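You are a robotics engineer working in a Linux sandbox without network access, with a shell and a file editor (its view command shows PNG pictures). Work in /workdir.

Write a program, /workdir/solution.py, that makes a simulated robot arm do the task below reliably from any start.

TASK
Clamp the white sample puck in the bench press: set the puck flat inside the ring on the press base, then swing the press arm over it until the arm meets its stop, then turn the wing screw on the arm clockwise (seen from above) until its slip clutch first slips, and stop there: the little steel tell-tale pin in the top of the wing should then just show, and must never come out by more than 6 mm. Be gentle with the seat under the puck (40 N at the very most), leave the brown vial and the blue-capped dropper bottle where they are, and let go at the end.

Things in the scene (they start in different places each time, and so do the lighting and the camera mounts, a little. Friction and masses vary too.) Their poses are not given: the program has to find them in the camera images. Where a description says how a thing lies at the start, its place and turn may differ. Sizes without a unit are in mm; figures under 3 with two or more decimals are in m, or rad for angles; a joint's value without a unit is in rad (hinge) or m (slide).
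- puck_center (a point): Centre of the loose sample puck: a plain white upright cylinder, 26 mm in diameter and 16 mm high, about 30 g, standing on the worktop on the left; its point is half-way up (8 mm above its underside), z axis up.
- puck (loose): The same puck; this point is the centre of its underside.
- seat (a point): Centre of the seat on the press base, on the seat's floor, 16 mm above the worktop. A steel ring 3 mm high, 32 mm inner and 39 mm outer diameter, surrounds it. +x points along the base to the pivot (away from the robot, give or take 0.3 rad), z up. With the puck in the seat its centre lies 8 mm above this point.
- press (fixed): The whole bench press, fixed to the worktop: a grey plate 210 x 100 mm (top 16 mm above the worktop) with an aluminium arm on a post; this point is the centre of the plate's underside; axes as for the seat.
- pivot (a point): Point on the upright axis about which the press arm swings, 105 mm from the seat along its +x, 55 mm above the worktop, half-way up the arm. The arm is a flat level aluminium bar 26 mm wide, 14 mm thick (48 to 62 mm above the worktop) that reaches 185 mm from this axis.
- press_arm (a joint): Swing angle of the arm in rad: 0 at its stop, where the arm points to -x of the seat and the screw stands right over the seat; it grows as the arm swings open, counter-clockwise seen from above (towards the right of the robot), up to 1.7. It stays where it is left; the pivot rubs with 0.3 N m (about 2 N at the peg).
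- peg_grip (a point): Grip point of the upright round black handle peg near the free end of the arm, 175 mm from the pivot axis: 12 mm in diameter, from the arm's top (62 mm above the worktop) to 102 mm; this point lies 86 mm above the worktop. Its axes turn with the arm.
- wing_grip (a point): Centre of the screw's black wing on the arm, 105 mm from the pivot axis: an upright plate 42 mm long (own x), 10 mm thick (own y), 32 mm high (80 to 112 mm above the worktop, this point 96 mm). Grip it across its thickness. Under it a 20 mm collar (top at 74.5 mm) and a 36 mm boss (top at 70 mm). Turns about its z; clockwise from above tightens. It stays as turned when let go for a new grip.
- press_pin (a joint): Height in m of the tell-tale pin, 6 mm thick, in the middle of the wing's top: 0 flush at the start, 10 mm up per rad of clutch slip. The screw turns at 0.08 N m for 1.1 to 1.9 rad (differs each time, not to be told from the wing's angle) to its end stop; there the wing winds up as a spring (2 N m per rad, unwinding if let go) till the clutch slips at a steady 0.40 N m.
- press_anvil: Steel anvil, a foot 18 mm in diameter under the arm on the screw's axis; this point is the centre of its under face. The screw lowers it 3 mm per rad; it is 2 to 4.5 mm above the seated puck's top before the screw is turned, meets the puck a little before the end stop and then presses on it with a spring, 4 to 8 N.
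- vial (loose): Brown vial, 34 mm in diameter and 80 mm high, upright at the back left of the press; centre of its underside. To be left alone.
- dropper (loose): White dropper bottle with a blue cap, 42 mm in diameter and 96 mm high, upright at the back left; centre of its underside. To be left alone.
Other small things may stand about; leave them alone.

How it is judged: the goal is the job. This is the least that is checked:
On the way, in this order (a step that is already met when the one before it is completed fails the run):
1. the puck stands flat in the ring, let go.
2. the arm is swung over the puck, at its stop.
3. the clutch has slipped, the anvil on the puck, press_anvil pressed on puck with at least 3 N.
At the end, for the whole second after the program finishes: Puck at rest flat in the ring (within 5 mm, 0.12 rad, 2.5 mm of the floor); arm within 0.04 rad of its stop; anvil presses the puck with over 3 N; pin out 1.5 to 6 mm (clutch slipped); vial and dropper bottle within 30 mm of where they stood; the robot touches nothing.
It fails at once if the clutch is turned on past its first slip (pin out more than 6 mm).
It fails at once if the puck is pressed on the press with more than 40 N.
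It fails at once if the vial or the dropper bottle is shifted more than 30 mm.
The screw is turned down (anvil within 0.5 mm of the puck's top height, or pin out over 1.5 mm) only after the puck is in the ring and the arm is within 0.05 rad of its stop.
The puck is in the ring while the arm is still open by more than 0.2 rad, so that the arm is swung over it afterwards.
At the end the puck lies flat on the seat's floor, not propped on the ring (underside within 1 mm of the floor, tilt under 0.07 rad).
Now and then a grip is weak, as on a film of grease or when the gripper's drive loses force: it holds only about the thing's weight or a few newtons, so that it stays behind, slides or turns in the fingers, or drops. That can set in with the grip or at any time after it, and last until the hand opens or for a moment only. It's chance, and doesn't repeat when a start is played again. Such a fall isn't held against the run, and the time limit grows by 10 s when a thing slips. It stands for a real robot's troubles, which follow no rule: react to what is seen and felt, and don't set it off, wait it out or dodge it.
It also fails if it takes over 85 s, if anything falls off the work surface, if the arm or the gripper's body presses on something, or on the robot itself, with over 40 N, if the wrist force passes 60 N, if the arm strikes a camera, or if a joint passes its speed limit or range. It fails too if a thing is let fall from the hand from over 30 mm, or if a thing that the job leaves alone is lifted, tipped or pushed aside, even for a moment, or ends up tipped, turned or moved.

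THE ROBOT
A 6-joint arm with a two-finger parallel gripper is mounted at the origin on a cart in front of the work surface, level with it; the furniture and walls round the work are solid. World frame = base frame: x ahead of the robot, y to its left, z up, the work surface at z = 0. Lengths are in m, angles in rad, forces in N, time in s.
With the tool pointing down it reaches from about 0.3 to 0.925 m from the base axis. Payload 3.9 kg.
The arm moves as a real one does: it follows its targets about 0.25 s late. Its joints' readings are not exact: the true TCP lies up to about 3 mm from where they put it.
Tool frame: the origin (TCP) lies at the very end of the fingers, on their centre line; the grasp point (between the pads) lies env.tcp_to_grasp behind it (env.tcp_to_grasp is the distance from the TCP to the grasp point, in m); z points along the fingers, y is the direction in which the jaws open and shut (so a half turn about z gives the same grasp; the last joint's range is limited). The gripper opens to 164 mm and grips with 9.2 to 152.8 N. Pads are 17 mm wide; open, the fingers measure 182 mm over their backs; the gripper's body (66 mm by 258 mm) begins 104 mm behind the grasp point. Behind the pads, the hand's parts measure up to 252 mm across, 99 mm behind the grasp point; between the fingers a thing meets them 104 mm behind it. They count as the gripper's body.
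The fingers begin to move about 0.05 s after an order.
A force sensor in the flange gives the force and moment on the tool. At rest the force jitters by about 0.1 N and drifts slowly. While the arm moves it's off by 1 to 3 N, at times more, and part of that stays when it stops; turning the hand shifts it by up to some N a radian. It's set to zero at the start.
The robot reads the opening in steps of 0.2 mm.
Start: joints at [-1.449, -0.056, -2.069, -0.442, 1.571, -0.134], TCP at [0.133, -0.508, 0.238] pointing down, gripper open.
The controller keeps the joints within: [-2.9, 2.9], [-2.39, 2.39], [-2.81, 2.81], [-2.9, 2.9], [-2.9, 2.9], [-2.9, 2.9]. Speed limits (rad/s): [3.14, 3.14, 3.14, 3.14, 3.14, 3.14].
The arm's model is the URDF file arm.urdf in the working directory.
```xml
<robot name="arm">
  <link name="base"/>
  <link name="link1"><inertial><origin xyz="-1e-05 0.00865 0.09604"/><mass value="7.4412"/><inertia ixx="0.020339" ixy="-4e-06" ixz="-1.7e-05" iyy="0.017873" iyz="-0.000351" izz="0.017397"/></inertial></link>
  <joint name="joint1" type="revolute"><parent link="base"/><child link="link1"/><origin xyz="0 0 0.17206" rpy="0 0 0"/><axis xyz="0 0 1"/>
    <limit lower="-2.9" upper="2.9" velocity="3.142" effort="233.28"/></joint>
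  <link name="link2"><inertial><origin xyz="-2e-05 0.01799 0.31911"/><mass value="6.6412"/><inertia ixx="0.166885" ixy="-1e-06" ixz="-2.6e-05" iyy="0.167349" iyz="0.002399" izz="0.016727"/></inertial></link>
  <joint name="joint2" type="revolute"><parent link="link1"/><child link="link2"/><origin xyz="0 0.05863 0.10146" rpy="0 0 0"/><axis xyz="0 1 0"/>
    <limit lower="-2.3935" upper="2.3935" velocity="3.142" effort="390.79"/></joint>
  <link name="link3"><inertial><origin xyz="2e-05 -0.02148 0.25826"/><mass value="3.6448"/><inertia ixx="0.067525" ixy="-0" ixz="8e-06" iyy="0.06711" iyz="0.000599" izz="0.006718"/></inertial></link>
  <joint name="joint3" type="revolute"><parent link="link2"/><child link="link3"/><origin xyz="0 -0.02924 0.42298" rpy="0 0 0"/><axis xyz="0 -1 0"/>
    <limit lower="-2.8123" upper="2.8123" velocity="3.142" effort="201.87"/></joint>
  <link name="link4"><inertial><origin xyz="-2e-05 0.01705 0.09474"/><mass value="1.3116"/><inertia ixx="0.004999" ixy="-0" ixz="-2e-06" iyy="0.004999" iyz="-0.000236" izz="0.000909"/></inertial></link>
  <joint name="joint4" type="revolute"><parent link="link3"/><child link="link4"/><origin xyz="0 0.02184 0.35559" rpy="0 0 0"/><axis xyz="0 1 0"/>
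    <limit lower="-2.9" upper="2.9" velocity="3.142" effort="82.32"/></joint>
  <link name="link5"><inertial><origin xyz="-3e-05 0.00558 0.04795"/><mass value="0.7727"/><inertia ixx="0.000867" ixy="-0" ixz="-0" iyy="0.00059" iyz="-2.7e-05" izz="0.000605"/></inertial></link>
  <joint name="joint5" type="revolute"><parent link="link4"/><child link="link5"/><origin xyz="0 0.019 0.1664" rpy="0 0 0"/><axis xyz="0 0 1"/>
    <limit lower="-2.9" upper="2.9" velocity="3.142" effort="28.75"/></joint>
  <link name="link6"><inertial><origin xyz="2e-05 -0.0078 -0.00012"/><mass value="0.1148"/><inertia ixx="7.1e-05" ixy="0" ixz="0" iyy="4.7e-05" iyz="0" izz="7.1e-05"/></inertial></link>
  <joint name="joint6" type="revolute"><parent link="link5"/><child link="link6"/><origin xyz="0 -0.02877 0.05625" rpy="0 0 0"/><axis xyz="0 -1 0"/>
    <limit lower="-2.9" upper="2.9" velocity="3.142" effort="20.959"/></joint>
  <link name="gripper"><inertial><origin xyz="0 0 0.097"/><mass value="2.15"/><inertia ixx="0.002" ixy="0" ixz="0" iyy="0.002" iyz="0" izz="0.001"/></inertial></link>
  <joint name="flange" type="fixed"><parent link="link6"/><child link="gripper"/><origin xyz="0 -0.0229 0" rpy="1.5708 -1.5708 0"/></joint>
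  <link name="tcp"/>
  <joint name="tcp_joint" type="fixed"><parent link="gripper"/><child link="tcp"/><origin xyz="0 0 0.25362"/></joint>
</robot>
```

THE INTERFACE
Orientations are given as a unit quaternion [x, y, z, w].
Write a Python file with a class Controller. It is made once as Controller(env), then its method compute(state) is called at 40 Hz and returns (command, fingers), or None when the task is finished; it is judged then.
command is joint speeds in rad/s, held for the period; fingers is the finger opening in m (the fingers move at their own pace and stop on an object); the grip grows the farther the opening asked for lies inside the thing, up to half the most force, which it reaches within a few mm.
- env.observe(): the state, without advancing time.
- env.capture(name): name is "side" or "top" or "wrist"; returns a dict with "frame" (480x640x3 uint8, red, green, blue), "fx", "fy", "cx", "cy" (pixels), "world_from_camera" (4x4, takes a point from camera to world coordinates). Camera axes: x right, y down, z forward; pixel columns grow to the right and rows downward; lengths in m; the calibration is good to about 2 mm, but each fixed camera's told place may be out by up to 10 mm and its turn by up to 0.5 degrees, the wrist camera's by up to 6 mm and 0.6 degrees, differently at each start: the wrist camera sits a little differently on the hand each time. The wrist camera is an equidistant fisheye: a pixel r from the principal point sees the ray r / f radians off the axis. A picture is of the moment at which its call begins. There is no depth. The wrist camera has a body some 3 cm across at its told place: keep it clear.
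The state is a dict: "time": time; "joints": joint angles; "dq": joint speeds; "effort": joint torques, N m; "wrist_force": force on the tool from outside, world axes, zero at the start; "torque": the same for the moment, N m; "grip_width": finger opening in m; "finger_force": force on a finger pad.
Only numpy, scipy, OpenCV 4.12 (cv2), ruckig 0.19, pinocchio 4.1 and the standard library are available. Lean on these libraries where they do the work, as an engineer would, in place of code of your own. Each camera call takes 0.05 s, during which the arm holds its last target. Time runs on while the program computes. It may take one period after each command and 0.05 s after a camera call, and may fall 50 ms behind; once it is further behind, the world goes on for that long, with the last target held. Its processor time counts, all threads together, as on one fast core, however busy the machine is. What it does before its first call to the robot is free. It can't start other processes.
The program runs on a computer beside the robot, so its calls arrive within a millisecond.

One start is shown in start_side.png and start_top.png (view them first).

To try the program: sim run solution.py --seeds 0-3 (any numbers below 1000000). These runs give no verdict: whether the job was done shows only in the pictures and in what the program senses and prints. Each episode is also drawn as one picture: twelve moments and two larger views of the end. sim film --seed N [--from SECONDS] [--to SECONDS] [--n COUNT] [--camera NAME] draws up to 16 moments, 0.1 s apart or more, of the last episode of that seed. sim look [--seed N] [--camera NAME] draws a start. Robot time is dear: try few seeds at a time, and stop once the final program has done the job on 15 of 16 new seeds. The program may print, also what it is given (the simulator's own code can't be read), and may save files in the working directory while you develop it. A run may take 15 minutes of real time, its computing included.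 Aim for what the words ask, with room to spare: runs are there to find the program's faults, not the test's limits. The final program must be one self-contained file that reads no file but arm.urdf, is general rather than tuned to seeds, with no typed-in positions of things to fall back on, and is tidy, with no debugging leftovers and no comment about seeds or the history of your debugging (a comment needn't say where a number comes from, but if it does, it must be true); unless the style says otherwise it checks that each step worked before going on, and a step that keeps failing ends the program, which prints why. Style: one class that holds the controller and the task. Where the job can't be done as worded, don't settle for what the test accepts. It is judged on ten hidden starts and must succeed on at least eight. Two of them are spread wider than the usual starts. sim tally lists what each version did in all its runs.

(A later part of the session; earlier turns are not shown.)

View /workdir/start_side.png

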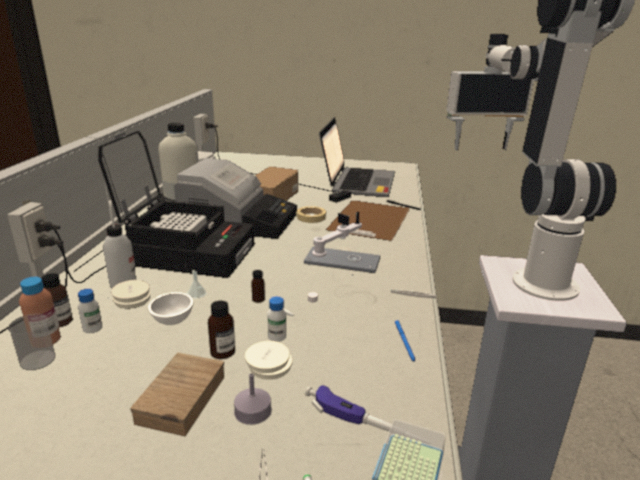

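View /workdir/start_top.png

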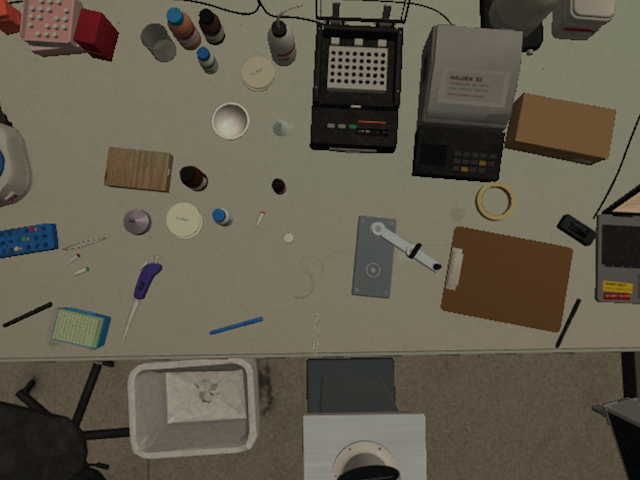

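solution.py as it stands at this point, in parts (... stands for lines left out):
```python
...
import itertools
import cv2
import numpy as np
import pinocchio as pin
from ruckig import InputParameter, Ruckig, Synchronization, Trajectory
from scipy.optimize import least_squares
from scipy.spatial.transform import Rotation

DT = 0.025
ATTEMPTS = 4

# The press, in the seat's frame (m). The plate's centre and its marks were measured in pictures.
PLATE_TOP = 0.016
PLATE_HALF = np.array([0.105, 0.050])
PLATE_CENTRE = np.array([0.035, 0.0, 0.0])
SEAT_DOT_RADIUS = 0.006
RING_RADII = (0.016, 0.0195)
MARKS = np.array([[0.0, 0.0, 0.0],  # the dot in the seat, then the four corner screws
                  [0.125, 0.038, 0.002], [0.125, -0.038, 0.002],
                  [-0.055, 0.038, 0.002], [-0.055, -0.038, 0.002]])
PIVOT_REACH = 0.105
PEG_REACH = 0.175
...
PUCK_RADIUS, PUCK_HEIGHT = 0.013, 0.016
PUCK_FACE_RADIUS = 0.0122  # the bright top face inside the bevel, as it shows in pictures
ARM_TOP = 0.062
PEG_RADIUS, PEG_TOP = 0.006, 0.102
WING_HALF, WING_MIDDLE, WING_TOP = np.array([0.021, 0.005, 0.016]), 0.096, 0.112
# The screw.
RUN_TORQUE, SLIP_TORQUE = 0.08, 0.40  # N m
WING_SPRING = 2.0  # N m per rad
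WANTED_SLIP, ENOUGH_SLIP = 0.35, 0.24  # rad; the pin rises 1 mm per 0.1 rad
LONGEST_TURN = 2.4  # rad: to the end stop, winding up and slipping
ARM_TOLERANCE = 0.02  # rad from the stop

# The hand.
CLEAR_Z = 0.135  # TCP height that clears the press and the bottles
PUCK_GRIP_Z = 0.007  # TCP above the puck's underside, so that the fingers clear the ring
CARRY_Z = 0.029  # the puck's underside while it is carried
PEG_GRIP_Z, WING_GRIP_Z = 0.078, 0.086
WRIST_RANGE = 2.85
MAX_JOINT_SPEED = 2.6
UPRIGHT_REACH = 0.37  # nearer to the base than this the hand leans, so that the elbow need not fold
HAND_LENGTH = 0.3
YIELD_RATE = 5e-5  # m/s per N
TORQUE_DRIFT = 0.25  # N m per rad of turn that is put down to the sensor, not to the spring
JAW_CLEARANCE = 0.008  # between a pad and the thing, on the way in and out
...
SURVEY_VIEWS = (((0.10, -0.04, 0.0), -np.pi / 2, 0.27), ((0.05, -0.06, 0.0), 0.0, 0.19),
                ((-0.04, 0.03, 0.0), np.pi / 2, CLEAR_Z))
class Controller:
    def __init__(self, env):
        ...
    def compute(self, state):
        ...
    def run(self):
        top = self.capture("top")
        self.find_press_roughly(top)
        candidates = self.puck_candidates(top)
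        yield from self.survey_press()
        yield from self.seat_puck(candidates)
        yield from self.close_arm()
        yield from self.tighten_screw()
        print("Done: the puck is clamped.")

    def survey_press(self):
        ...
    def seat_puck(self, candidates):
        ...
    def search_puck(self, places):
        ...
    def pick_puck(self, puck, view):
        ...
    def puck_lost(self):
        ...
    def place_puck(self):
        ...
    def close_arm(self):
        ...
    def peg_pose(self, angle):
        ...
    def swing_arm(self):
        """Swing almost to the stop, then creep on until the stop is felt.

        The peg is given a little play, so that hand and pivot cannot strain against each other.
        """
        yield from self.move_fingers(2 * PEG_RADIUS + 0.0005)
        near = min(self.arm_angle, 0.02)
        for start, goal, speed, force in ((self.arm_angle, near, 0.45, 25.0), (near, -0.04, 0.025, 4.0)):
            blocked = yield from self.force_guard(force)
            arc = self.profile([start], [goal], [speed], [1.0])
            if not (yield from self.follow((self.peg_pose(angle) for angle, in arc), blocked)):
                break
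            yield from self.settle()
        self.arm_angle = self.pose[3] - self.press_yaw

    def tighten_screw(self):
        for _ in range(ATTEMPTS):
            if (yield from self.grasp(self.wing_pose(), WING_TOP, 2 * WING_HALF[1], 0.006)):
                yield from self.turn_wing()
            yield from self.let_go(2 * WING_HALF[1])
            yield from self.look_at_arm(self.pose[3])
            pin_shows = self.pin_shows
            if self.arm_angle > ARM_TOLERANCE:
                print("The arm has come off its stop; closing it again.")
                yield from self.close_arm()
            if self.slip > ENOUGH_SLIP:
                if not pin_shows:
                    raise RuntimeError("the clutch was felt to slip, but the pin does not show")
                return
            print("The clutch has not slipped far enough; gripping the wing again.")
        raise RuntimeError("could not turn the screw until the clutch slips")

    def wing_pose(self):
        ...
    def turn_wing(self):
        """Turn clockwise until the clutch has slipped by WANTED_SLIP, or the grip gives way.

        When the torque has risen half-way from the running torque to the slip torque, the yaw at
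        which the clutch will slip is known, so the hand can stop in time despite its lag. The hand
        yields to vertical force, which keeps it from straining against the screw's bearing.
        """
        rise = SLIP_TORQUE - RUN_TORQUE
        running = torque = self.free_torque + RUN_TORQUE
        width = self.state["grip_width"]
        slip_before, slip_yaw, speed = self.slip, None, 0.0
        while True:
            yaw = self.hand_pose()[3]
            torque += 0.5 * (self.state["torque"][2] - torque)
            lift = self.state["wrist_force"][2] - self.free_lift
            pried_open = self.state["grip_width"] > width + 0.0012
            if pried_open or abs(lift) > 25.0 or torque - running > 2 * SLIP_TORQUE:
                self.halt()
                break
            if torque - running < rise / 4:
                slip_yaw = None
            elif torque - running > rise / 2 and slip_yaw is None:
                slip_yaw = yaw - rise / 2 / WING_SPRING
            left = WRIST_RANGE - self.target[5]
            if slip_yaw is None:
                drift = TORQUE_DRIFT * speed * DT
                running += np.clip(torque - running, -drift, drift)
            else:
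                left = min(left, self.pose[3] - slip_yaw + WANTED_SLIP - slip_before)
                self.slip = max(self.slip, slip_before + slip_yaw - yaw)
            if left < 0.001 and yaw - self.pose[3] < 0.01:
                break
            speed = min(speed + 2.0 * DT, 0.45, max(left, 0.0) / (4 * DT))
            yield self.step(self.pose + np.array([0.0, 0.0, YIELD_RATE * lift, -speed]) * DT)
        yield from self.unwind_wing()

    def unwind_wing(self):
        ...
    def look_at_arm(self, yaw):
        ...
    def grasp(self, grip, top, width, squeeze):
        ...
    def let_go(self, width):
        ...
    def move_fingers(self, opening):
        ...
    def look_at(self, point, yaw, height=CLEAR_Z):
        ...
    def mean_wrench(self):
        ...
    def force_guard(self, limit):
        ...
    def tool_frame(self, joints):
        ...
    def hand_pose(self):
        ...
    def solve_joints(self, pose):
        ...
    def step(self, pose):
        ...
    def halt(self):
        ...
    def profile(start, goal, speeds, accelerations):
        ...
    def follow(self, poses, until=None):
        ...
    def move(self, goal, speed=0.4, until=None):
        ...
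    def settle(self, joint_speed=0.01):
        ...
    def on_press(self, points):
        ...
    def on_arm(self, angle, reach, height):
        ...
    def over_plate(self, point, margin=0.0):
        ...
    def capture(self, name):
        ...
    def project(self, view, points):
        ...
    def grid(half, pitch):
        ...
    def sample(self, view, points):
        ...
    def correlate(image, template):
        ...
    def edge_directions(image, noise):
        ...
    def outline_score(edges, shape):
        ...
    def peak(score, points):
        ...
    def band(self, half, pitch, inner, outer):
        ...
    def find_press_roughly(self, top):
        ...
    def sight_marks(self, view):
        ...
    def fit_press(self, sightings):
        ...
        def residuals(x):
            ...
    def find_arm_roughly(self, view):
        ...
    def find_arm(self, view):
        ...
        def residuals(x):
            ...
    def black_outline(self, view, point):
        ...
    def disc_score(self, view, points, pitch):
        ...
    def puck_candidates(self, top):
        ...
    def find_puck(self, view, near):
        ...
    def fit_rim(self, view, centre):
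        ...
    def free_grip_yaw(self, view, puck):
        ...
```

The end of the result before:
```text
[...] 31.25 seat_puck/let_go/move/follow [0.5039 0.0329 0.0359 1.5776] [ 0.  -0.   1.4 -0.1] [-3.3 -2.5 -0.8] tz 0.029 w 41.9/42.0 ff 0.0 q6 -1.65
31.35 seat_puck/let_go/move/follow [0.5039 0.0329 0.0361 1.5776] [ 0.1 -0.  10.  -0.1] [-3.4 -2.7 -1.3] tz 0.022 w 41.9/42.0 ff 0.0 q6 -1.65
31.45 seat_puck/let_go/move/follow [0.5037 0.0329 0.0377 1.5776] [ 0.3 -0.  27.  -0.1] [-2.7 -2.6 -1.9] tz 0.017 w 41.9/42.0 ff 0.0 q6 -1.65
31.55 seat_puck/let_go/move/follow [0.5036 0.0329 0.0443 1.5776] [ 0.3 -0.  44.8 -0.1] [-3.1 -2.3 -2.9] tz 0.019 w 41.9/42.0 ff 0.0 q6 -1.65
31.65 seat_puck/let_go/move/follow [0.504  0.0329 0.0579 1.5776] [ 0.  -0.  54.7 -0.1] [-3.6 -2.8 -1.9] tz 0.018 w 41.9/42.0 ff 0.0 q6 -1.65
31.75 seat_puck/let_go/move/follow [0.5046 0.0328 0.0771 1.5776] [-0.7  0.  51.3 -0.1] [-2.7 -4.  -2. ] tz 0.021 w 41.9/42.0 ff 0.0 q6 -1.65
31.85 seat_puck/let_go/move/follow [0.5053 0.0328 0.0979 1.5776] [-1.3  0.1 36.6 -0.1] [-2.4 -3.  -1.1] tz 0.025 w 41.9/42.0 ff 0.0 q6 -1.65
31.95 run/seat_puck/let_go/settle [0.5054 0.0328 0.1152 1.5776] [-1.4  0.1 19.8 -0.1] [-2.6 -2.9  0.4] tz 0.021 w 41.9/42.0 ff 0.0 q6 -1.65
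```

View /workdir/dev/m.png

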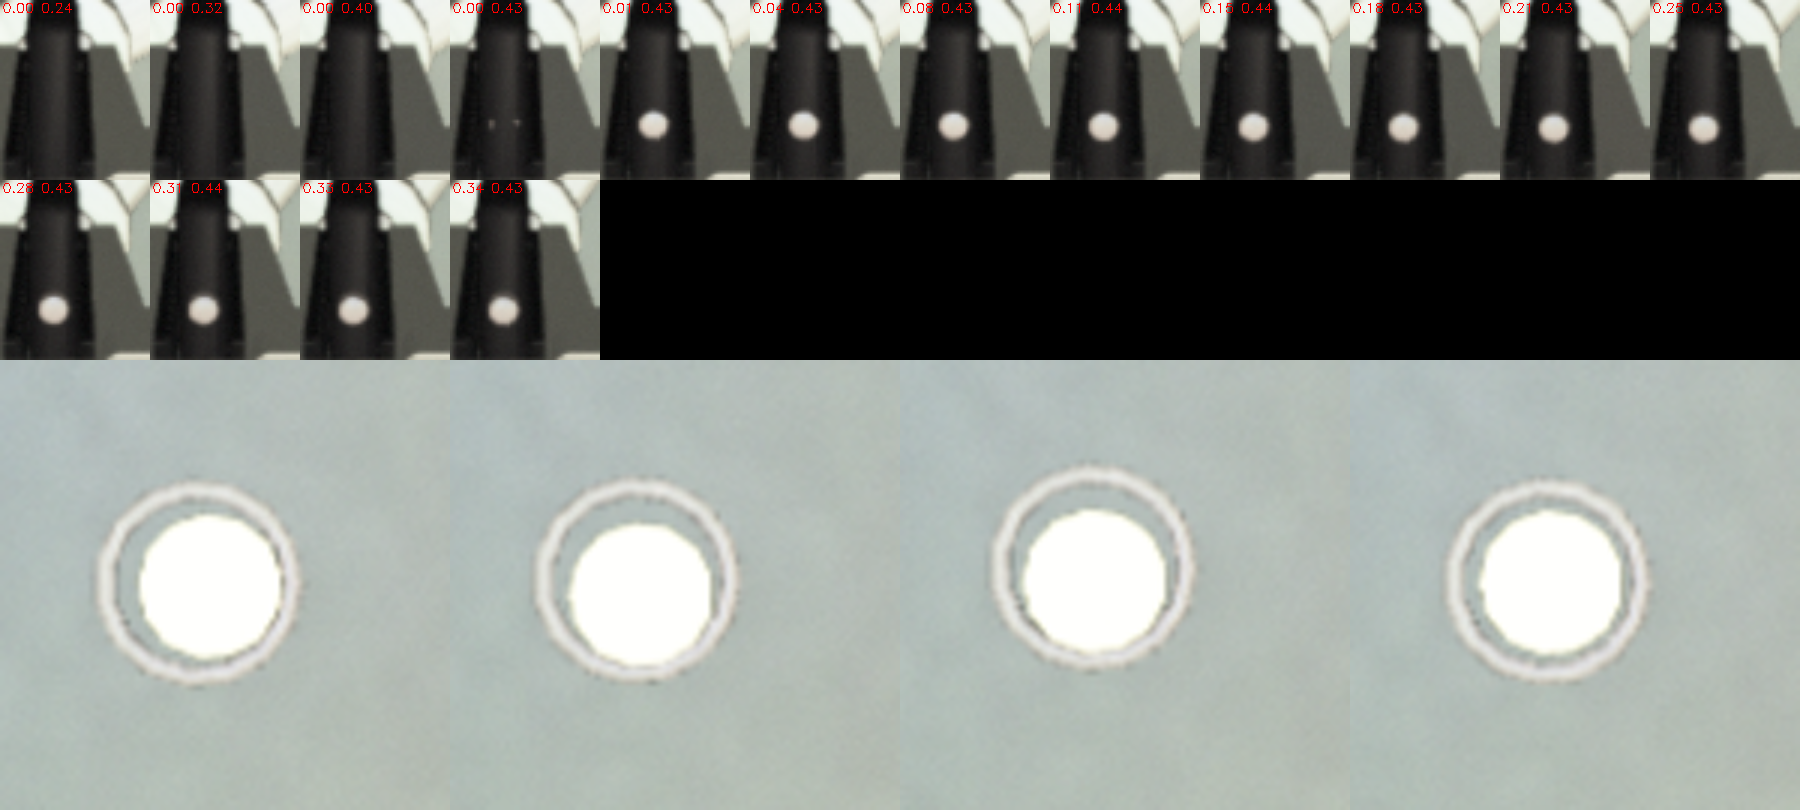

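```bash
cd /workdir; python3 - <<'E'
s=open('solution.py').read()
def R(a,b):
    global s
    assert s.count(a)==1,a
    s=s.replace(a,b)
def B(a,b,new):
    global s
    i=s.index(a);j=s.index(b,i);s=s[:i]+new+s[j:]
R("ATTEMPTS = 4","ATTEMPTS = 5")
R("ARM_TOLERANCE = 0.02 ","ARM_TOLERANCE = 0.025 ")
R('''        width = self.state["grip_width"]
        slip_before''','''        slip_before''')
R('''            pried_open = self.state["grip_width"] > width + 0.0012
''','''            pried_open = self.state["grip_width"] > 2 * WING_HALF[1] + 0.001
''')
R('''                slip_yaw = None
            elif''','''                slip_before, slip_yaw = self.slip, None
            elif''')
B("        near = min(self.arm_angle, 0.02)","    def tighten_screw",'''        near = min(self.arm_angle, 0.02)
        stages = ((self.arm_angle, near, 0.45, 25.0), (near, -0.04, 0.025, 4.0))
        for start, goal, speed, force in stages:
            blocked = yield from self.force_guard(force)
            arc = [self.peg_pose(angle) for angle, in self.profile([start], [goal], [speed], [1.0])]
            if not (yield from self.follow(arc, lambda: blocked() or self.peg_lost())):
                break
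            yield from self.settle()
        self.arm_angle = self.pose[3] - self.press_yaw

    def peg_lost(self):
        return self.state["grip_width"] > 2 * PEG_RADIUS + 0.004

''')
R('''print("Done: the puck is clamped.")''','''print(f"Done: the puck is clamped, the arm {self.arm_angle:.3f} rad from its stop, "
              f"the clutch slipped by {self.slip:.2f} rad and the pin shows.")''')
open('solution.py','w').write(s)
E
cat solution.py; awk 'length>100{print FILENAME": "FNR" "length}' solution.py
```

```text
"""Clamp the sample puck in the bench press.

The top camera gives rough places. The wrist camera, calibrated on the press plate, gives exact
ones and checks each step. Contacts are found with the wrist's force sensor. The task is written
as generators that yield one joint-speed command per period. A hand pose is (x, y, z, yaw) of the
TCP with the fingers pointing down.
"""
import itertools

import cv2
import numpy as np
import pinocchio as pin
from ruckig import InputParameter, Ruckig, Synchronization, Trajectory
from scipy.optimize import least_squares
from scipy.spatial.transform import Rotation

DT = 0.025
ATTEMPTS = 5

# The press, in the seat's frame (m). The plate's centre and its marks were measured in pictures.
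PLATE_TOP = 0.016
PLATE_HALF = np.array([0.105, 0.050])
PLATE_CENTRE = np.array([0.035, 0.0, 0.0])
SEAT_DOT_RADIUS = 0.006
RING_RADII = (0.016, 0.0195)
MARKS = np.array([[0.0, 0.0, 0.0],  # the dot in the seat, then the four corner screws
                  [0.125, 0.038, 0.002], [0.125, -0.038, 0.002],
                  [-0.055, 0.038, 0.002], [-0.055, -0.038, 0.002]])
PIVOT_REACH = 0.105
PEG_REACH = 0.175
# Sizes, and heights above the worktop (m).
PUCK_RADIUS, PUCK_HEIGHT = 0.013, 0.016
PUCK_FACE_RADIUS = 0.0122  # the bright top face inside the bevel, as it shows in pictures
ARM_TOP = 0.062
PEG_RADIUS, PEG_TOP = 0.006, 0.102
WING_HALF, WING_MIDDLE, WING_TOP = np.array([0.021, 0.005, 0.016]), 0.096, 0.112
# The screw.
RUN_TORQUE, SLIP_TORQUE = 0.08, 0.40  # N m
WING_SPRING = 2.0  # N m per rad
WANTED_SLIP, ENOUGH_SLIP = 0.35, 0.24  # rad; the pin rises 1 mm per 0.1 rad
LONGEST_TURN = 2.4  # rad: to the end stop, winding up and slipping
ARM_TOLERANCE = 0.025  # rad from the stop

# The hand.
CLEAR_Z = 0.135  # TCP height that clears the press and the bottles
PUCK_GRIP_Z = 0.007  # TCP above the puck's underside, so that the fingers clear the ring
CARRY_Z = 0.029  # the puck's underside while it is carried
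PEG_GRIP_Z, WING_GRIP_Z = 0.078, 0.086
WRIST_RANGE = 2.85
MAX_JOINT_SPEED = 2.6
UPRIGHT_REACH = 0.37  # nearer to the base than this the hand leans, so that the elbow need not fold
HAND_LENGTH = 0.3
YIELD_RATE = 5e-5  # m/s per N
TORQUE_DRIFT = 0.25  # N m per rad of turn that is put down to the sensor, not to the spring
JAW_CLEARANCE = 0.008  # between a pad and the thing, on the way in and out
# The camera's place in the seat's frame, the hand's turn and the TCP's height for the survey.
SURVEY_VIEWS = (((0.10, -0.04, 0.0), -np.pi / 2, 0.27), ((0.05, -0.06, 0.0), 0.0, 0.19),
                ((-0.04, 0.03, 0.0), np.pi / 2, CLEAR_Z))


class Controller:
    def __init__(self, env):
        self.env = env
        self.model = pin.buildModelFromUrdf("arm.urdf")
        self.data = self.model.createData()
        self.tcp = self.model.getFrameId("tcp")
        self.state = env.observe()
        self.target = np.array(self.state["joints"])  # the integral of the speeds commanded
        self.pose = self.hand_pose()  # the hand pose commanded
        self.fingers = self.state["grip_width"]
        self.mount = np.eye(4)  # the wrist camera's true frame in its told frame
        camera = env.capture("wrist")["world_from_camera"][:3, 3]
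        self.camera_offset = self.tool_frame(self.target).actInv(camera)[0]  # along the tool's x
        self.seat = self.press_yaw = None
        self.arm_angle = self.wing_yaw = None
        self.pin_shows = False
        self.slip = 0.0  # how far the clutch has slipped
        self.free_lift = self.free_torque = 0.0  # the z readings just before the last grip
        self.task = self.run()

    def compute(self, state):
        self.state = state
        try:
            speeds = next(self.task, None)
        except RuntimeError as reason:
            print(f"Stopped: {reason}")
            return None
        return None if speeds is None else (speeds, self.fingers)

    # ------------------------------------------------------------------ the task

    def run(self):
        top = self.capture("top")
        self.find_press_roughly(top)
        candidates = self.puck_candidates(top)
        yield from self.survey_press()
        yield from self.seat_puck(candidates)
        yield from self.close_arm()
        yield from self.tighten_screw()
        print(f"Done: the puck is clamped, the arm {self.arm_angle:.3f} rad from its stop, "
              f"the clutch slipped by {self.slip:.2f} rad and the pin shows.")

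    def survey_press(self):
        """Look at the plate with the hand turned three ways; fit the press and the camera mount."""
        self.fingers = 0.06
        views, sightings = [], []
        for spot, turn, height in SURVEY_VIEWS:
            view = yield from self.look_at(self.on_press(spot), self.press_yaw + turn, height)
            views.append(view)
            sightings += self.sight_marks(view)
            error = self.fit_press(sightings)
        if error > 1.0:
            raise RuntimeError(f"the views of the press disagree by {error:.1f} pixels")
        self.arm_angle = self.find_arm_roughly(views[1])
        yield from self.settle(0.001)
        self.target = np.array(self.state["joints"])  # takes out the joints' standing error

    def seat_puck(self, candidates):
        puck, view = yield from self.search_puck(candidates)
        for _ in range(ATTEMPTS):
            on_floor = (yield from self.pick_puck(puck, view)) and (yield from self.place_puck())
            last_held = self.hand_pose()[:2]
            yield from self.let_go(2 * PUCK_RADIUS)
            puck, view = yield from self.search_puck([last_held])
            if on_floor and np.linalg.norm(puck[:2] - self.seat[:2]) < 0.0025:
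                return
            print("The puck is not surely seated; gripping it again.")
        raise RuntimeError("could not set the puck flat in the ring")

    def search_puck(self, places):
        """Return the centre of the puck's underside and a picture taken from above it.

        If it is at none of the places, the arm moves aside and the top camera names new ones.
        """
        for ask_top_camera in (False, True):
            if ask_top_camera:
                yield from self.move([*self.on_press([0.0, -0.3, 0.0])[:2], 0.25, self.press_yaw])
                yield from self.settle(0.1)
                places = self.puck_candidates(self.capture("top"))
            for place in places:
                for _ in range(2):
                    view = yield from self.look_at(place, self.press_yaw + np.pi / 2)
                    puck = self.find_puck(view, place)
                    if puck is None:
                        break
                    if np.linalg.norm(puck[:2] - place[:2]) < 0.03:
                        return puck, view
                    place = puck
        raise RuntimeError("cannot find the puck standing flat")

    def pick_puck(self, puck, view):
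        grip = np.array([*puck[:2], puck[2] + PUCK_GRIP_Z, self.free_grip_yaw(view, puck)])
        if not (yield from self.grasp(grip, puck[2] + PUCK_HEIGHT, 2 * PUCK_RADIUS, 0.003)):
            return False
        yield from self.move([*grip[:2], CARRY_Z + PUCK_GRIP_Z, grip[3]], speed=0.06)
        yield from self.settle(0.05)
        return not self.puck_lost()

    def puck_lost(self):
        return self.state["grip_width"] < self.fingers + 0.0005 and self.state["finger_force"] < 1.0

    def place_puck(self):
        """Carry the puck low to the seat and lower it; tell whether it touched at floor height."""
        above = np.array([*self.seat[:2], self.pose[2], self.press_yaw + np.pi / 2])
        if not (yield from self.move(above, speed=0.2, until=self.puck_lost)):
            return False
        yield from self.settle()
        touched = yield from self.force_guard(2.5)
        floor = PLATE_TOP + PUCK_GRIP_Z
        lowered = yield from self.move([*above[:2], floor - 0.004, above[3]], speed=0.005,
                                       until=lambda: touched() or self.puck_lost())
        return not lowered and not self.puck_lost() and self.pose[2] < floor + 0.0015

    def close_arm(self):
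        yield from self.look_at_arm(self.press_yaw + self.arm_angle)
        for _ in range(ATTEMPTS):
            grip = self.peg_pose(self.arm_angle)
            if (yield from self.grasp(grip, PEG_TOP, 2 * PEG_RADIUS, 0.002)):
                yield from self.swing_arm()
            yield from self.let_go(2 * PEG_RADIUS)
            yield from self.look_at_arm(self.pose[3])
            if self.arm_angle < ARM_TOLERANCE:
                return
            print("The arm is not at its stop; gripping it again.")
        raise RuntimeError("could not swing the arm to its stop")

    def peg_pose(self, angle):
        """The grip on the peg, with the jaws closing along its path."""
        x, y, _ = self.on_arm(angle, PEG_REACH, 0.0)
        return np.array([x, y, PEG_GRIP_Z, self.press_yaw + angle])

    def swing_arm(self):
        """Swing almost to the stop, then creep on until the stop is felt.

        The peg is given a little play, so that hand and pivot cannot strain against each other.
        """
        yield from self.move_fingers(2 * PEG_RADIUS + 0.0005)
        near = min(self.arm_angle, 0.02)
        stages = ((self.arm_angle, near, 0.45, 25.0), (near, -0.04, 0.025, 4.0))
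        for start, goal, speed, force in stages:
            blocked = yield from self.force_guard(force)
            arc = [self.peg_pose(angle) for angle, in self.profile([start], [goal], [speed], [1.0])]
            if not (yield from self.follow(arc, lambda: blocked() or self.peg_lost())):
                break
            yield from self.settle()
        self.arm_angle = self.pose[3] - self.press_yaw

    def peg_lost(self):
        return self.state["grip_width"] > 2 * PEG_RADIUS + 0.004

    def tighten_screw(self):
        for _ in range(ATTEMPTS):
            if (yield from self.grasp(self.wing_pose(), WING_TOP, 2 * WING_HALF[1], 0.006)):
                yield from self.turn_wing()
            yield from self.let_go(2 * WING_HALF[1])
            yield from self.look_at_arm(self.pose[3])
            pin_shows = self.pin_shows
            if self.arm_angle > ARM_TOLERANCE:
                print("The arm has come off its stop; closing it again.")
                yield from self.close_arm()
            if self.slip > ENOUGH_SLIP:
                if not pin_shows:
                    raise RuntimeError("the clutch was felt to slip, but the pin does not show")
                return
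            print("The clutch has not slipped far enough; gripping the wing again.")
        raise RuntimeError("could not turn the screw until the clutch slips")

    def wing_pose(self):
        """Of the two grips on the wing, the one that leaves the wrist room for the whole turn."""
        x, y, _ = self.on_arm(max(self.arm_angle, 0.0), PIVOT_REACH, 0.0)
        base_yaw = self.solve_joints([x, y, WING_GRIP_Z, np.arctan2(y, x)])[0]
        best = base_yaw + LONGEST_TURN / 2
        return np.array([x, y, WING_GRIP_Z,
                         best + (self.wing_yaw - best + np.pi / 2) % np.pi - np.pi / 2])

    def turn_wing(self):
        """Turn clockwise until the clutch has slipped by WANTED_SLIP, or the grip gives way.

        When the torque has risen half-way from the running torque to the slip torque, the yaw at
        which the clutch will slip is known, so the hand can stop in time despite its lag. The hand
        yields to vertical force, which keeps it from straining against the screw's bearing.
        """
        rise = SLIP_TORQUE - RUN_TORQUE
        running = torque = self.free_torque + RUN_TORQUE
        slip_before, slip_yaw, speed = self.slip, None, 0.0
        while True:
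            yaw = self.hand_pose()[3]
            torque += 0.5 * (self.state["torque"][2] - torque)
            lift = self.state["wrist_force"][2] - self.free_lift
            pried_open = self.state["grip_width"] > 2 * WING_HALF[1] + 0.001
            if pried_open or abs(lift) > 25.0 or torque - running > 2 * SLIP_TORQUE:
                self.halt()
                break
            if torque - running < rise / 4:
                slip_before, slip_yaw = self.slip, None
            elif torque - running > rise / 2 and slip_yaw is None:
                slip_yaw = yaw - rise / 2 / WING_SPRING
            left = WRIST_RANGE - self.target[5]
            if slip_yaw is None:
                drift = TORQUE_DRIFT * speed * DT
                running += np.clip(torque - running, -drift, drift)
            else:
                left = min(left, self.pose[3] - slip_yaw + WANTED_SLIP - slip_before)
                self.slip = max(self.slip, slip_before + slip_yaw - yaw)
            if left < 0.001 and yaw - self.pose[3] < 0.01:
                break
            speed = min(speed + 2.0 * DT, 0.45, max(left, 0.0) / (4 * DT))
            yield self.step(self.pose + np.array([0.0, 0.0, YIELD_RATE * lift, -speed]) * DT)
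        yield from self.unwind_wing()

    def unwind_wing(self):
        """Turn back until the wing's spring is slack, so that it does not snap back on release."""
        yield from self.settle(0.03)
        _, torque = yield from self.mean_wrench()
        back = np.clip(torque[2] - self.free_torque, 0.0, SLIP_TORQUE) / WING_SPRING
        yield from self.move(self.pose + [0.0, 0.0, 0.0, back])

    def look_at_arm(self, yaw):
        view = yield from self.look_at(self.on_arm(self.arm_angle, PIVOT_REACH, 0.0), yaw)
        self.find_arm(view)

    # ------------------------------------------------------------------ handling

    def grasp(self, grip, top, width, squeeze):
        """Come down over a thing whose top is at `top` and close on it; tell whether it is held."""
        self.fingers = width + 2 * JAW_CLEARANCE
        yield from self.move([*grip[:2], CLEAR_Z, grip[3]])
        yield from self.settle(0.1)
        yield from self.move([*grip[:2], top + 0.006, grip[3]], speed=0.25)
        yield from self.settle(0.03)
        bumped = yield from self.force_guard(6.0)
        if not (yield from self.move(grip, speed=0.025, until=bumped)):
            return False
        yield from self.settle(0.02)
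        force, torque = yield from self.mean_wrench()
        self.free_lift, self.free_torque = force[2], torque[2]
        yield from self.move_fingers(width - squeeze)
        return self.fingers + 0.0003 < self.state["grip_width"] < width + 0.002

    def let_go(self, width):
        """Open round a thing of this width and rise clear."""
        yield from self.settle(0.05)
        yield from self.move_fingers(width + 2 * JAW_CLEARANCE)
        yield from self.move([*self.pose[:2], CLEAR_Z, self.pose[3]], speed=0.25)
        yield from self.settle(0.15)

    def move_fingers(self, opening):
        """Order an opening and wait until the fingers stand still."""
        self.fingers = opening
        widths = []
        while len(widths) < 8 or (np.ptp(widths[-5:]) > 0.0003 and len(widths) < 80):
            widths.append(self.state["grip_width"])
< truncated lines 313-378 >
....max_velocity, order.max_acceleration = speeds, accelerations
        order.max_jerk = [8 * a for a in accelerations]
        order.synchronization = Synchronization.Phase
        path = Trajectory(len(start))
        Ruckig(len(start)).calculate(order, path)
        return [path.at_time(min(t, path.duration))[0]
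                for t in np.arange(DT, path.duration + DT, DT)]

    def follow(self, poses, until=None):
        """Run through the poses; return False if `until` ended the move early."""
        for pose in poses:
            if until is not None and until():
                self.halt()
                return False
            yield self.step(pose)
        return True

    def move(self, goal, speed=0.4, until=None):
        path = self.profile(self.pose, goal, [speed] * 3 + [1.8], [1.0] * 3 + [5.0])
        return (yield from self.follow(path, until))

    def settle(self, joint_speed=0.01):
        """Wait until the arm has caught up with its target."""
        for count in range(80):
            if count >= 4 and np.abs(self.state["dq"]).max() < joint_speed:
                return
            yield self.step(self.pose)

    # ------------------------------------------------------------------ geometry

    def on_press(self, points):
        """Points of the seat's frame in the world."""
        return self.seat + Rotation.from_euler("z", self.press_yaw).apply(points)

    def on_arm(self, angle, reach, height):
        """The point of the arm's centre plane `reach` from the pivot and `height` over the worktop."""
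        return self.on_press([PIVOT_REACH - reach * np.cos(angle), -reach * np.sin(angle),
                              height - PLATE_TOP])

    def over_plate(self, point, margin=0.0):
        offset = np.append(point[:2] - self.on_press(PLATE_CENTRE)[:2], 0.0)
        local = Rotation.from_euler("z", -self.press_yaw).apply(offset)
        return np.all(np.abs(local[:2]) < PLATE_HALF + margin)

    # ------------------------------------------------------------------ image tools

    def capture(self, name):
        view = dict(self.env.capture(name), fisheye=name == "wrist")
        view["image"] = view["frame"].astype(np.float32)
        return view

    def project(self, view, points):
        camera = view["world_from_camera"] @ (self.mount if view["fisheye"] else np.eye(4))
        local = (np.asarray(points) - camera[:3, 3]) @ camera[:3, :3]
        if view["fisheye"]:
            radius = np.hypot(local[..., 0], local[..., 1]) + 1e-12
            scale = np.arctan2(radius, local[..., 2]) / radius
        else:
            scale = 1.0 / local[..., 2]
        return local[..., :2] * scale[..., None] * [view["fx"], view["fy"]] + [view["cx"], view["cy"]]

    @staticmethod
    def grid(half, pitch):
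        """Square grid of (x, y, 0) offsets."""
        ticks = pitch * np.arange(-round(half / pitch), round(half / pitch) + 1)
        x, y = np.meshgrid(ticks, ticks, indexing="ij")
        return np.dstack([x, y, np.zeros_like(x)])

    def sample(self, view, points):
        """The colours seen at a two-dimensional array of world points."""
        pixels = self.project(view, points).astype(np.float32)
        return cv2.remap(view["image"], pixels, None, cv2.INTER_LINEAR,
                         borderMode=cv2.BORDER_REPLICATE)

    @staticmethod
    def correlate(image, template):
        """Normalised correlation of the template centred on each pixel; zero near the border."""
        score = cv2.matchTemplate(np.float32(image), np.float32(template), cv2.TM_CCOEFF_NORMED)
        return np.pad(score, len(template) // 2)

    @staticmethod
    def edge_directions(image, noise):
        """The image's gradient, of length 1 at clear edges and near 0 where it is below `noise`."""
        slopes = np.array(np.gradient(cv2.GaussianBlur(image, None, 1.0)))
        return slopes / np.hypot(np.linalg.norm(slopes, axis=0), noise)

    @staticmethod
    def outline_score(edges, shape):
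        """The share of the shape's outline that lies on edges, brighter inside, at each pixel."""
        normals = np.array(np.gradient(shape))
        normals /= np.linalg.norm(normals, axis=0).sum()
        return sum(cv2.filter2D(edge, -1, normal) for edge, normal in zip(edges, normals))

    @staticmethod
    def peak(score, points):
        """The best score and its point, interpolated between the grid's nodes."""
        inner = score[1:-1, 1:-1]
        i, j = np.add(np.unravel_index(inner.argmax(), inner.shape), 1)
        point = points[i, j].copy()
        for (before, at, after), pitch in ((score[i - 1:i + 2, j], points[i + 1, j] - points[i, j]),
                                           (score[i, j - 1:j + 2], points[i, j + 1] - points[i, j])):
            point += pitch * np.clip(0.5 * (after - before) / (2 * at - before - after + 1e-9), -1, 1)
        return score[i, j], point

    def band(self, half, pitch, inner, outer):
        """Template of a soft-edged annulus."""
        radius = np.linalg.norm(self.grid(half, pitch), axis=2)
        return np.clip(np.minimum(radius - inner, outer - radius) / (2 * pitch) + 0.5, 0, 1)

    # ------------------------------------------------------------------ finding the press

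    def find_press_roughly(self, top):
        """The plate is a rectangle darker and bluer than the worktop within the arm's reach."""
        pitch = 0.003
        points = self.grid(0.42, pitch) + [0.55, 0.0, PLATE_TOP]
        colours = np.log(self.sample(top, points) + 10.0)
        edges = self.edge_directions(colours[..., 2] - 2 * colours[..., 0], 0.03)
        offsets = self.grid(0.125, pitch)
        best = 0.0
        for yaw in np.arange(-0.7, 0.71, 0.035):
            local = np.abs(offsets @ Rotation.from_euler("z", yaw).as_matrix())[..., :2]
            plate = np.clip((PLATE_HALF - local).min(axis=2) / pitch + 0.5, 0, 1)
            score, centre = self.peak(self.outline_score(edges, plate), points)
            if score > best:
                best, self.press_yaw = score, yaw
                self.seat = centre - Rotation.from_euler("z", yaw).apply(PLATE_CENTRE)
        if best < 0.7:
            raise RuntimeError("cannot find the press")

    def sight_marks(self, view):
        """Find the seat and the visible corner screws; return (view, mark, pixel) for each."""
        pitch = 0.0005
        points = self.seat + self.grid(0.075, pitch)
        template = self.band(0.023, pitch, *RING_RADII) + self.band(0.023, pitch, -1, SEAT_DOT_RADIUS)
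        score, seat = self.peak(self.correlate(self.sample(view, points).mean(axis=2), template), points)
        if score < 0.5:
            raise RuntimeError("cannot see the seat")
        points = seat + self.grid(0.012, pitch)
        template = self.band(0.010, pitch, -1, SEAT_DOT_RADIUS)
        _, seat = self.peak(self.correlate(self.sample(view, points).mean(axis=2), template), points)
        sightings = [(view, MARKS[0], self.project(view, seat))]
        template = self.band(0.006, pitch, 0.002, 0.0045) - self.band(0.006, pitch, -1, 0.002)
        for mark in MARKS[1:]:
            points = self.on_press(mark) - self.seat + seat + self.grid(0.016, pitch)
            score, screw = self.peak(self.correlate(self.sample(view, points).mean(axis=2), template),
                                     points)
            if score > 0.7:
                sightings.append((view, mark, self.project(view, screw)))
        if len(sightings) < 3:
            raise RuntimeError("cannot see the screws of the press plate")
        return sightings

    def fit_press(self, sightings):
        """Adjust the press's pose and the camera mount to the sightings; return the pixel error."""
        spread = np.array([0.006] * 3 + [0.003] * 3 + [0.0015])

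        def residuals(x):
            self.mount = pin.SE3(pin.exp3(x[:3]), x[3:6]).homogeneous
            self.seat, self.press_yaw = np.array([x[7], x[8], PLATE_TOP + x[6]]), x[9]
            misses = [self.project(view, self.on_press(mark)) - pixel for view, mark, pixel in sightings]
            return np.concatenate([np.ravel(misses) / 0.2, x[:7] / spread])

        start = np.array([0.0] * 7 + [*self.seat[:2], self.press_yaw])
        fit = least_squares(residuals, start, x_scale=0.001, loss="soft_l1", f_scale=2.0)
        return 0.2 * np.median(np.abs(residuals(fit.x)[:-7]))

    def find_arm_roughly(self, view):
        """The angle at which the bar is seen bright, and the wing and the peg black."""
        angles = np.arange(-0.1, 1.8, 0.02)
        spots = [(PIVOT_REACH, WING_MIDDLE), (PEG_REACH, 0.085), (0.05, ARM_TOP), (0.07, ARM_TOP)]
        points = [[self.on_arm(angle, *spot) for spot in spots] for angle in angles]
        grey = self.sample(view, points).max(axis=2)
        contrast = grey[:, 2:].min(axis=1) - grey[:, :2].mean(axis=1)
        return angles[np.convolve(contrast, np.ones(3), "same").argmax()]

    def find_arm(self, view):
        """Fit the wing's outline for the arm's angle and the wing's yaw, and look for the pin."""
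        rough = self.find_arm_roughly(view)
        turns = np.linspace(0, 2 * np.pi, 24, endpoint=False)
        directions = np.array([np.cos(turns), np.sin(turns)])
        outline = self.black_outline(view, self.on_arm(rough, PIVOT_REACH, WING_MIDDLE))
        extents = (outline @ directions).max(axis=0)
        corners = np.array(list(itertools.product((-1, 1), repeat=3)))

        def residuals(x):
            angle, yaw, reach, shrink = x
            box = Rotation.from_euler("z", yaw).apply(corners * (WING_HALF - shrink))
            pixels = self.project(view, self.on_arm(angle, reach, WING_MIDDLE) + box)
            return (pixels @ directions).max(axis=0) - extents

        fits = [least_squares(residuals, [rough, yaw, PIVOT_REACH, 0.0], x_scale=[1, 10, 0.1, 0.1])
                for yaw in (0.0, np.pi / 3, -np.pi / 3)]
        fit = min(fits, key=lambda fit: fit.cost)
        self.arm_angle, self.wing_yaw, reach, _ = fit.x
        if np.std(fit.fun) > 1.5 or abs(reach - PIVOT_REACH) > 0.004:
            raise RuntimeError("cannot make out the wing")
        along = np.outer([0.0, -0.01, 0.01], [np.cos(self.wing_yaw), np.sin(self.wing_yaw), 0.0])
        middle, *beside = self.sample(view, [self.on_arm(self.arm_angle, reach, WING_TOP) + along])[0]
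        self.pin_shows = middle.mean() > np.mean(beside) + 30

    def black_outline(self, view, point):
        """The outline, in pixels, of the black blobs that lie at or right next to a world point."""
        zoom, half = 3, 60
        centre = self.project(view, point)
        patch = cv2.getRectSubPix(view["image"].max(axis=2), (2 * half + 1,) * 2, tuple(centre))
        patch = cv2.resize(patch, None, fx=zoom, fy=zoom, interpolation=cv2.INTER_LINEAR)
        black = np.uint8(patch < 0.45 * np.percentile(patch, 90))
        black = cv2.morphologyEx(black, cv2.MORPH_OPEN,
                                 cv2.getStructuringElement(cv2.MORPH_ELLIPSE, (5 * zoom,) * 2))
        contours, _ = cv2.findContours(black, cv2.RETR_EXTERNAL, cv2.CHAIN_APPROX_NONE)
        middle = (len(patch) - 1) / 2
        blobs = [blob[:, 0] for blob in contours
                 if cv2.pointPolygonTest(blob, (middle, middle), True) > -14 * zoom]
        if not blobs:
            raise RuntimeError("cannot see the wing")
        return centre + (np.vstack(blobs) - middle) / zoom

    # ------------------------------------------------------------------ finding the puck

    def disc_score(self, view, points, pitch):
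        """How well a white disc of the puck's size fits at each point of a grid."""
        whiteness = np.log(self.sample(view, points).min(axis=2) + 10.0)
        disc = self.band(PUCK_RADIUS + 3 * pitch, pitch, -1, PUCK_FACE_RADIUS)
        return self.outline_score(self.edge_directions(whiteness, 0.015), disc)

    def puck_candidates(self, top):
        """Up to three places within reach where the top camera sees a white disc, best first."""
        pitch = 0.002
        points = self.grid(0.45, pitch) + [0.55, 0.1, PUCK_HEIGHT]
        score = self.disc_score(top, points, pitch)
        score[(points[..., 0] < 0.3) | (np.linalg.norm(points, axis=2) > 0.85)] = 0.0
        places = []
        while len(places) < 3:
            value, place = self.peak(score, points)
            if value < 0.5:
                break
            score[np.linalg.norm(points - place, axis=2) < 2 * PUCK_RADIUS] = 0.0
            places.append(place)
        return places

    def find_puck(self, view, near):
        """The centre of the underside of a puck standing on the worktop or the plate, or None."""
        best, puck = 0.7, None
        for floor in (0.0, PLATE_TOP):
            top = self.seat[2] - PLATE_TOP + floor + PUCK_HEIGHT
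            points = self.grid(0.12, 0.001) + [*near[:2], top]
            score, centre = self.peak(self.disc_score(view, points, 0.001), points)
            if score > best and self.over_plate(centre) == (floor > 0):
                best, puck = score, np.array([*self.fit_rim(view, centre), floor])
        return puck

    def fit_rim(self, view, centre):
        """Refine the centre of the puck's top face from the edge found along rays."""
        turns = np.linspace(0, 2 * np.pi, 48, endpoint=False)
        rays = np.column_stack([np.cos(turns), np.sin(turns), np.zeros_like(turns)])
        radii = PUCK_FACE_RADIUS + np.linspace(-0.003, 0.003, 31)
        blue = self.sample(view, centre + rays[:, None] * radii[:, None])[..., 2]
        fall = np.clip(-np.gradient(blue, axis=1), 0, None) ** 2 + 1e-6
        edge = fall @ radii / fall.sum(axis=1)
        fit = least_squares(lambda x: rays[:, :2] @ x[:2] + x[2] - edge, [0.0, 0.0, radii.mean()],
                            loss="soft_l1", f_scale=0.0003, x_scale=0.001)
        return centre[:2] + fit.x[:2]

    def free_grip_yaw(self, view, puck):
        """The yaw that sets the fingers on bare worktop, with the jaws along the plate if it can."""
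        along_plate = self.press_yaw + np.pi / 2
        if puck[2] > 0.0:
            return along_plate
        bare = np.median(self.sample(view, puck + self.grid(0.05, 0.002)), axis=(0, 1))
        finger = self.grid(0.012, 0.001).reshape(-1, 3) + [0.0, PUCK_RADIUS + 0.015, 0.004]
        fingers = np.vstack([finger, finger * [1, -1, 1]])
        turns = np.linspace(-np.pi / 2, np.pi / 2, 13)
        points = [puck + Rotation.from_euler("z", along_plate + turn).apply(fingers) for turn in turns]
        contrast = np.abs(self.sample(view, points) / bare - 1).max(axis=2)
        clutter = np.mean(contrast > 0.12, axis=1)
        return along_plate + turns[np.argmin(clutter + 0.01 * np.abs(turns))]
solution.py: 413 103
solution.py: 437 102
solution.py: 478 101
solution.py: 479 102
solution.py: 511 102
solution.py: 512 105
solution.py: 517 101
solution.py: 522 102
solution.py: 537 105
solution.py: 575 102
solution.py: 642 101
solution.py: 650 103
```

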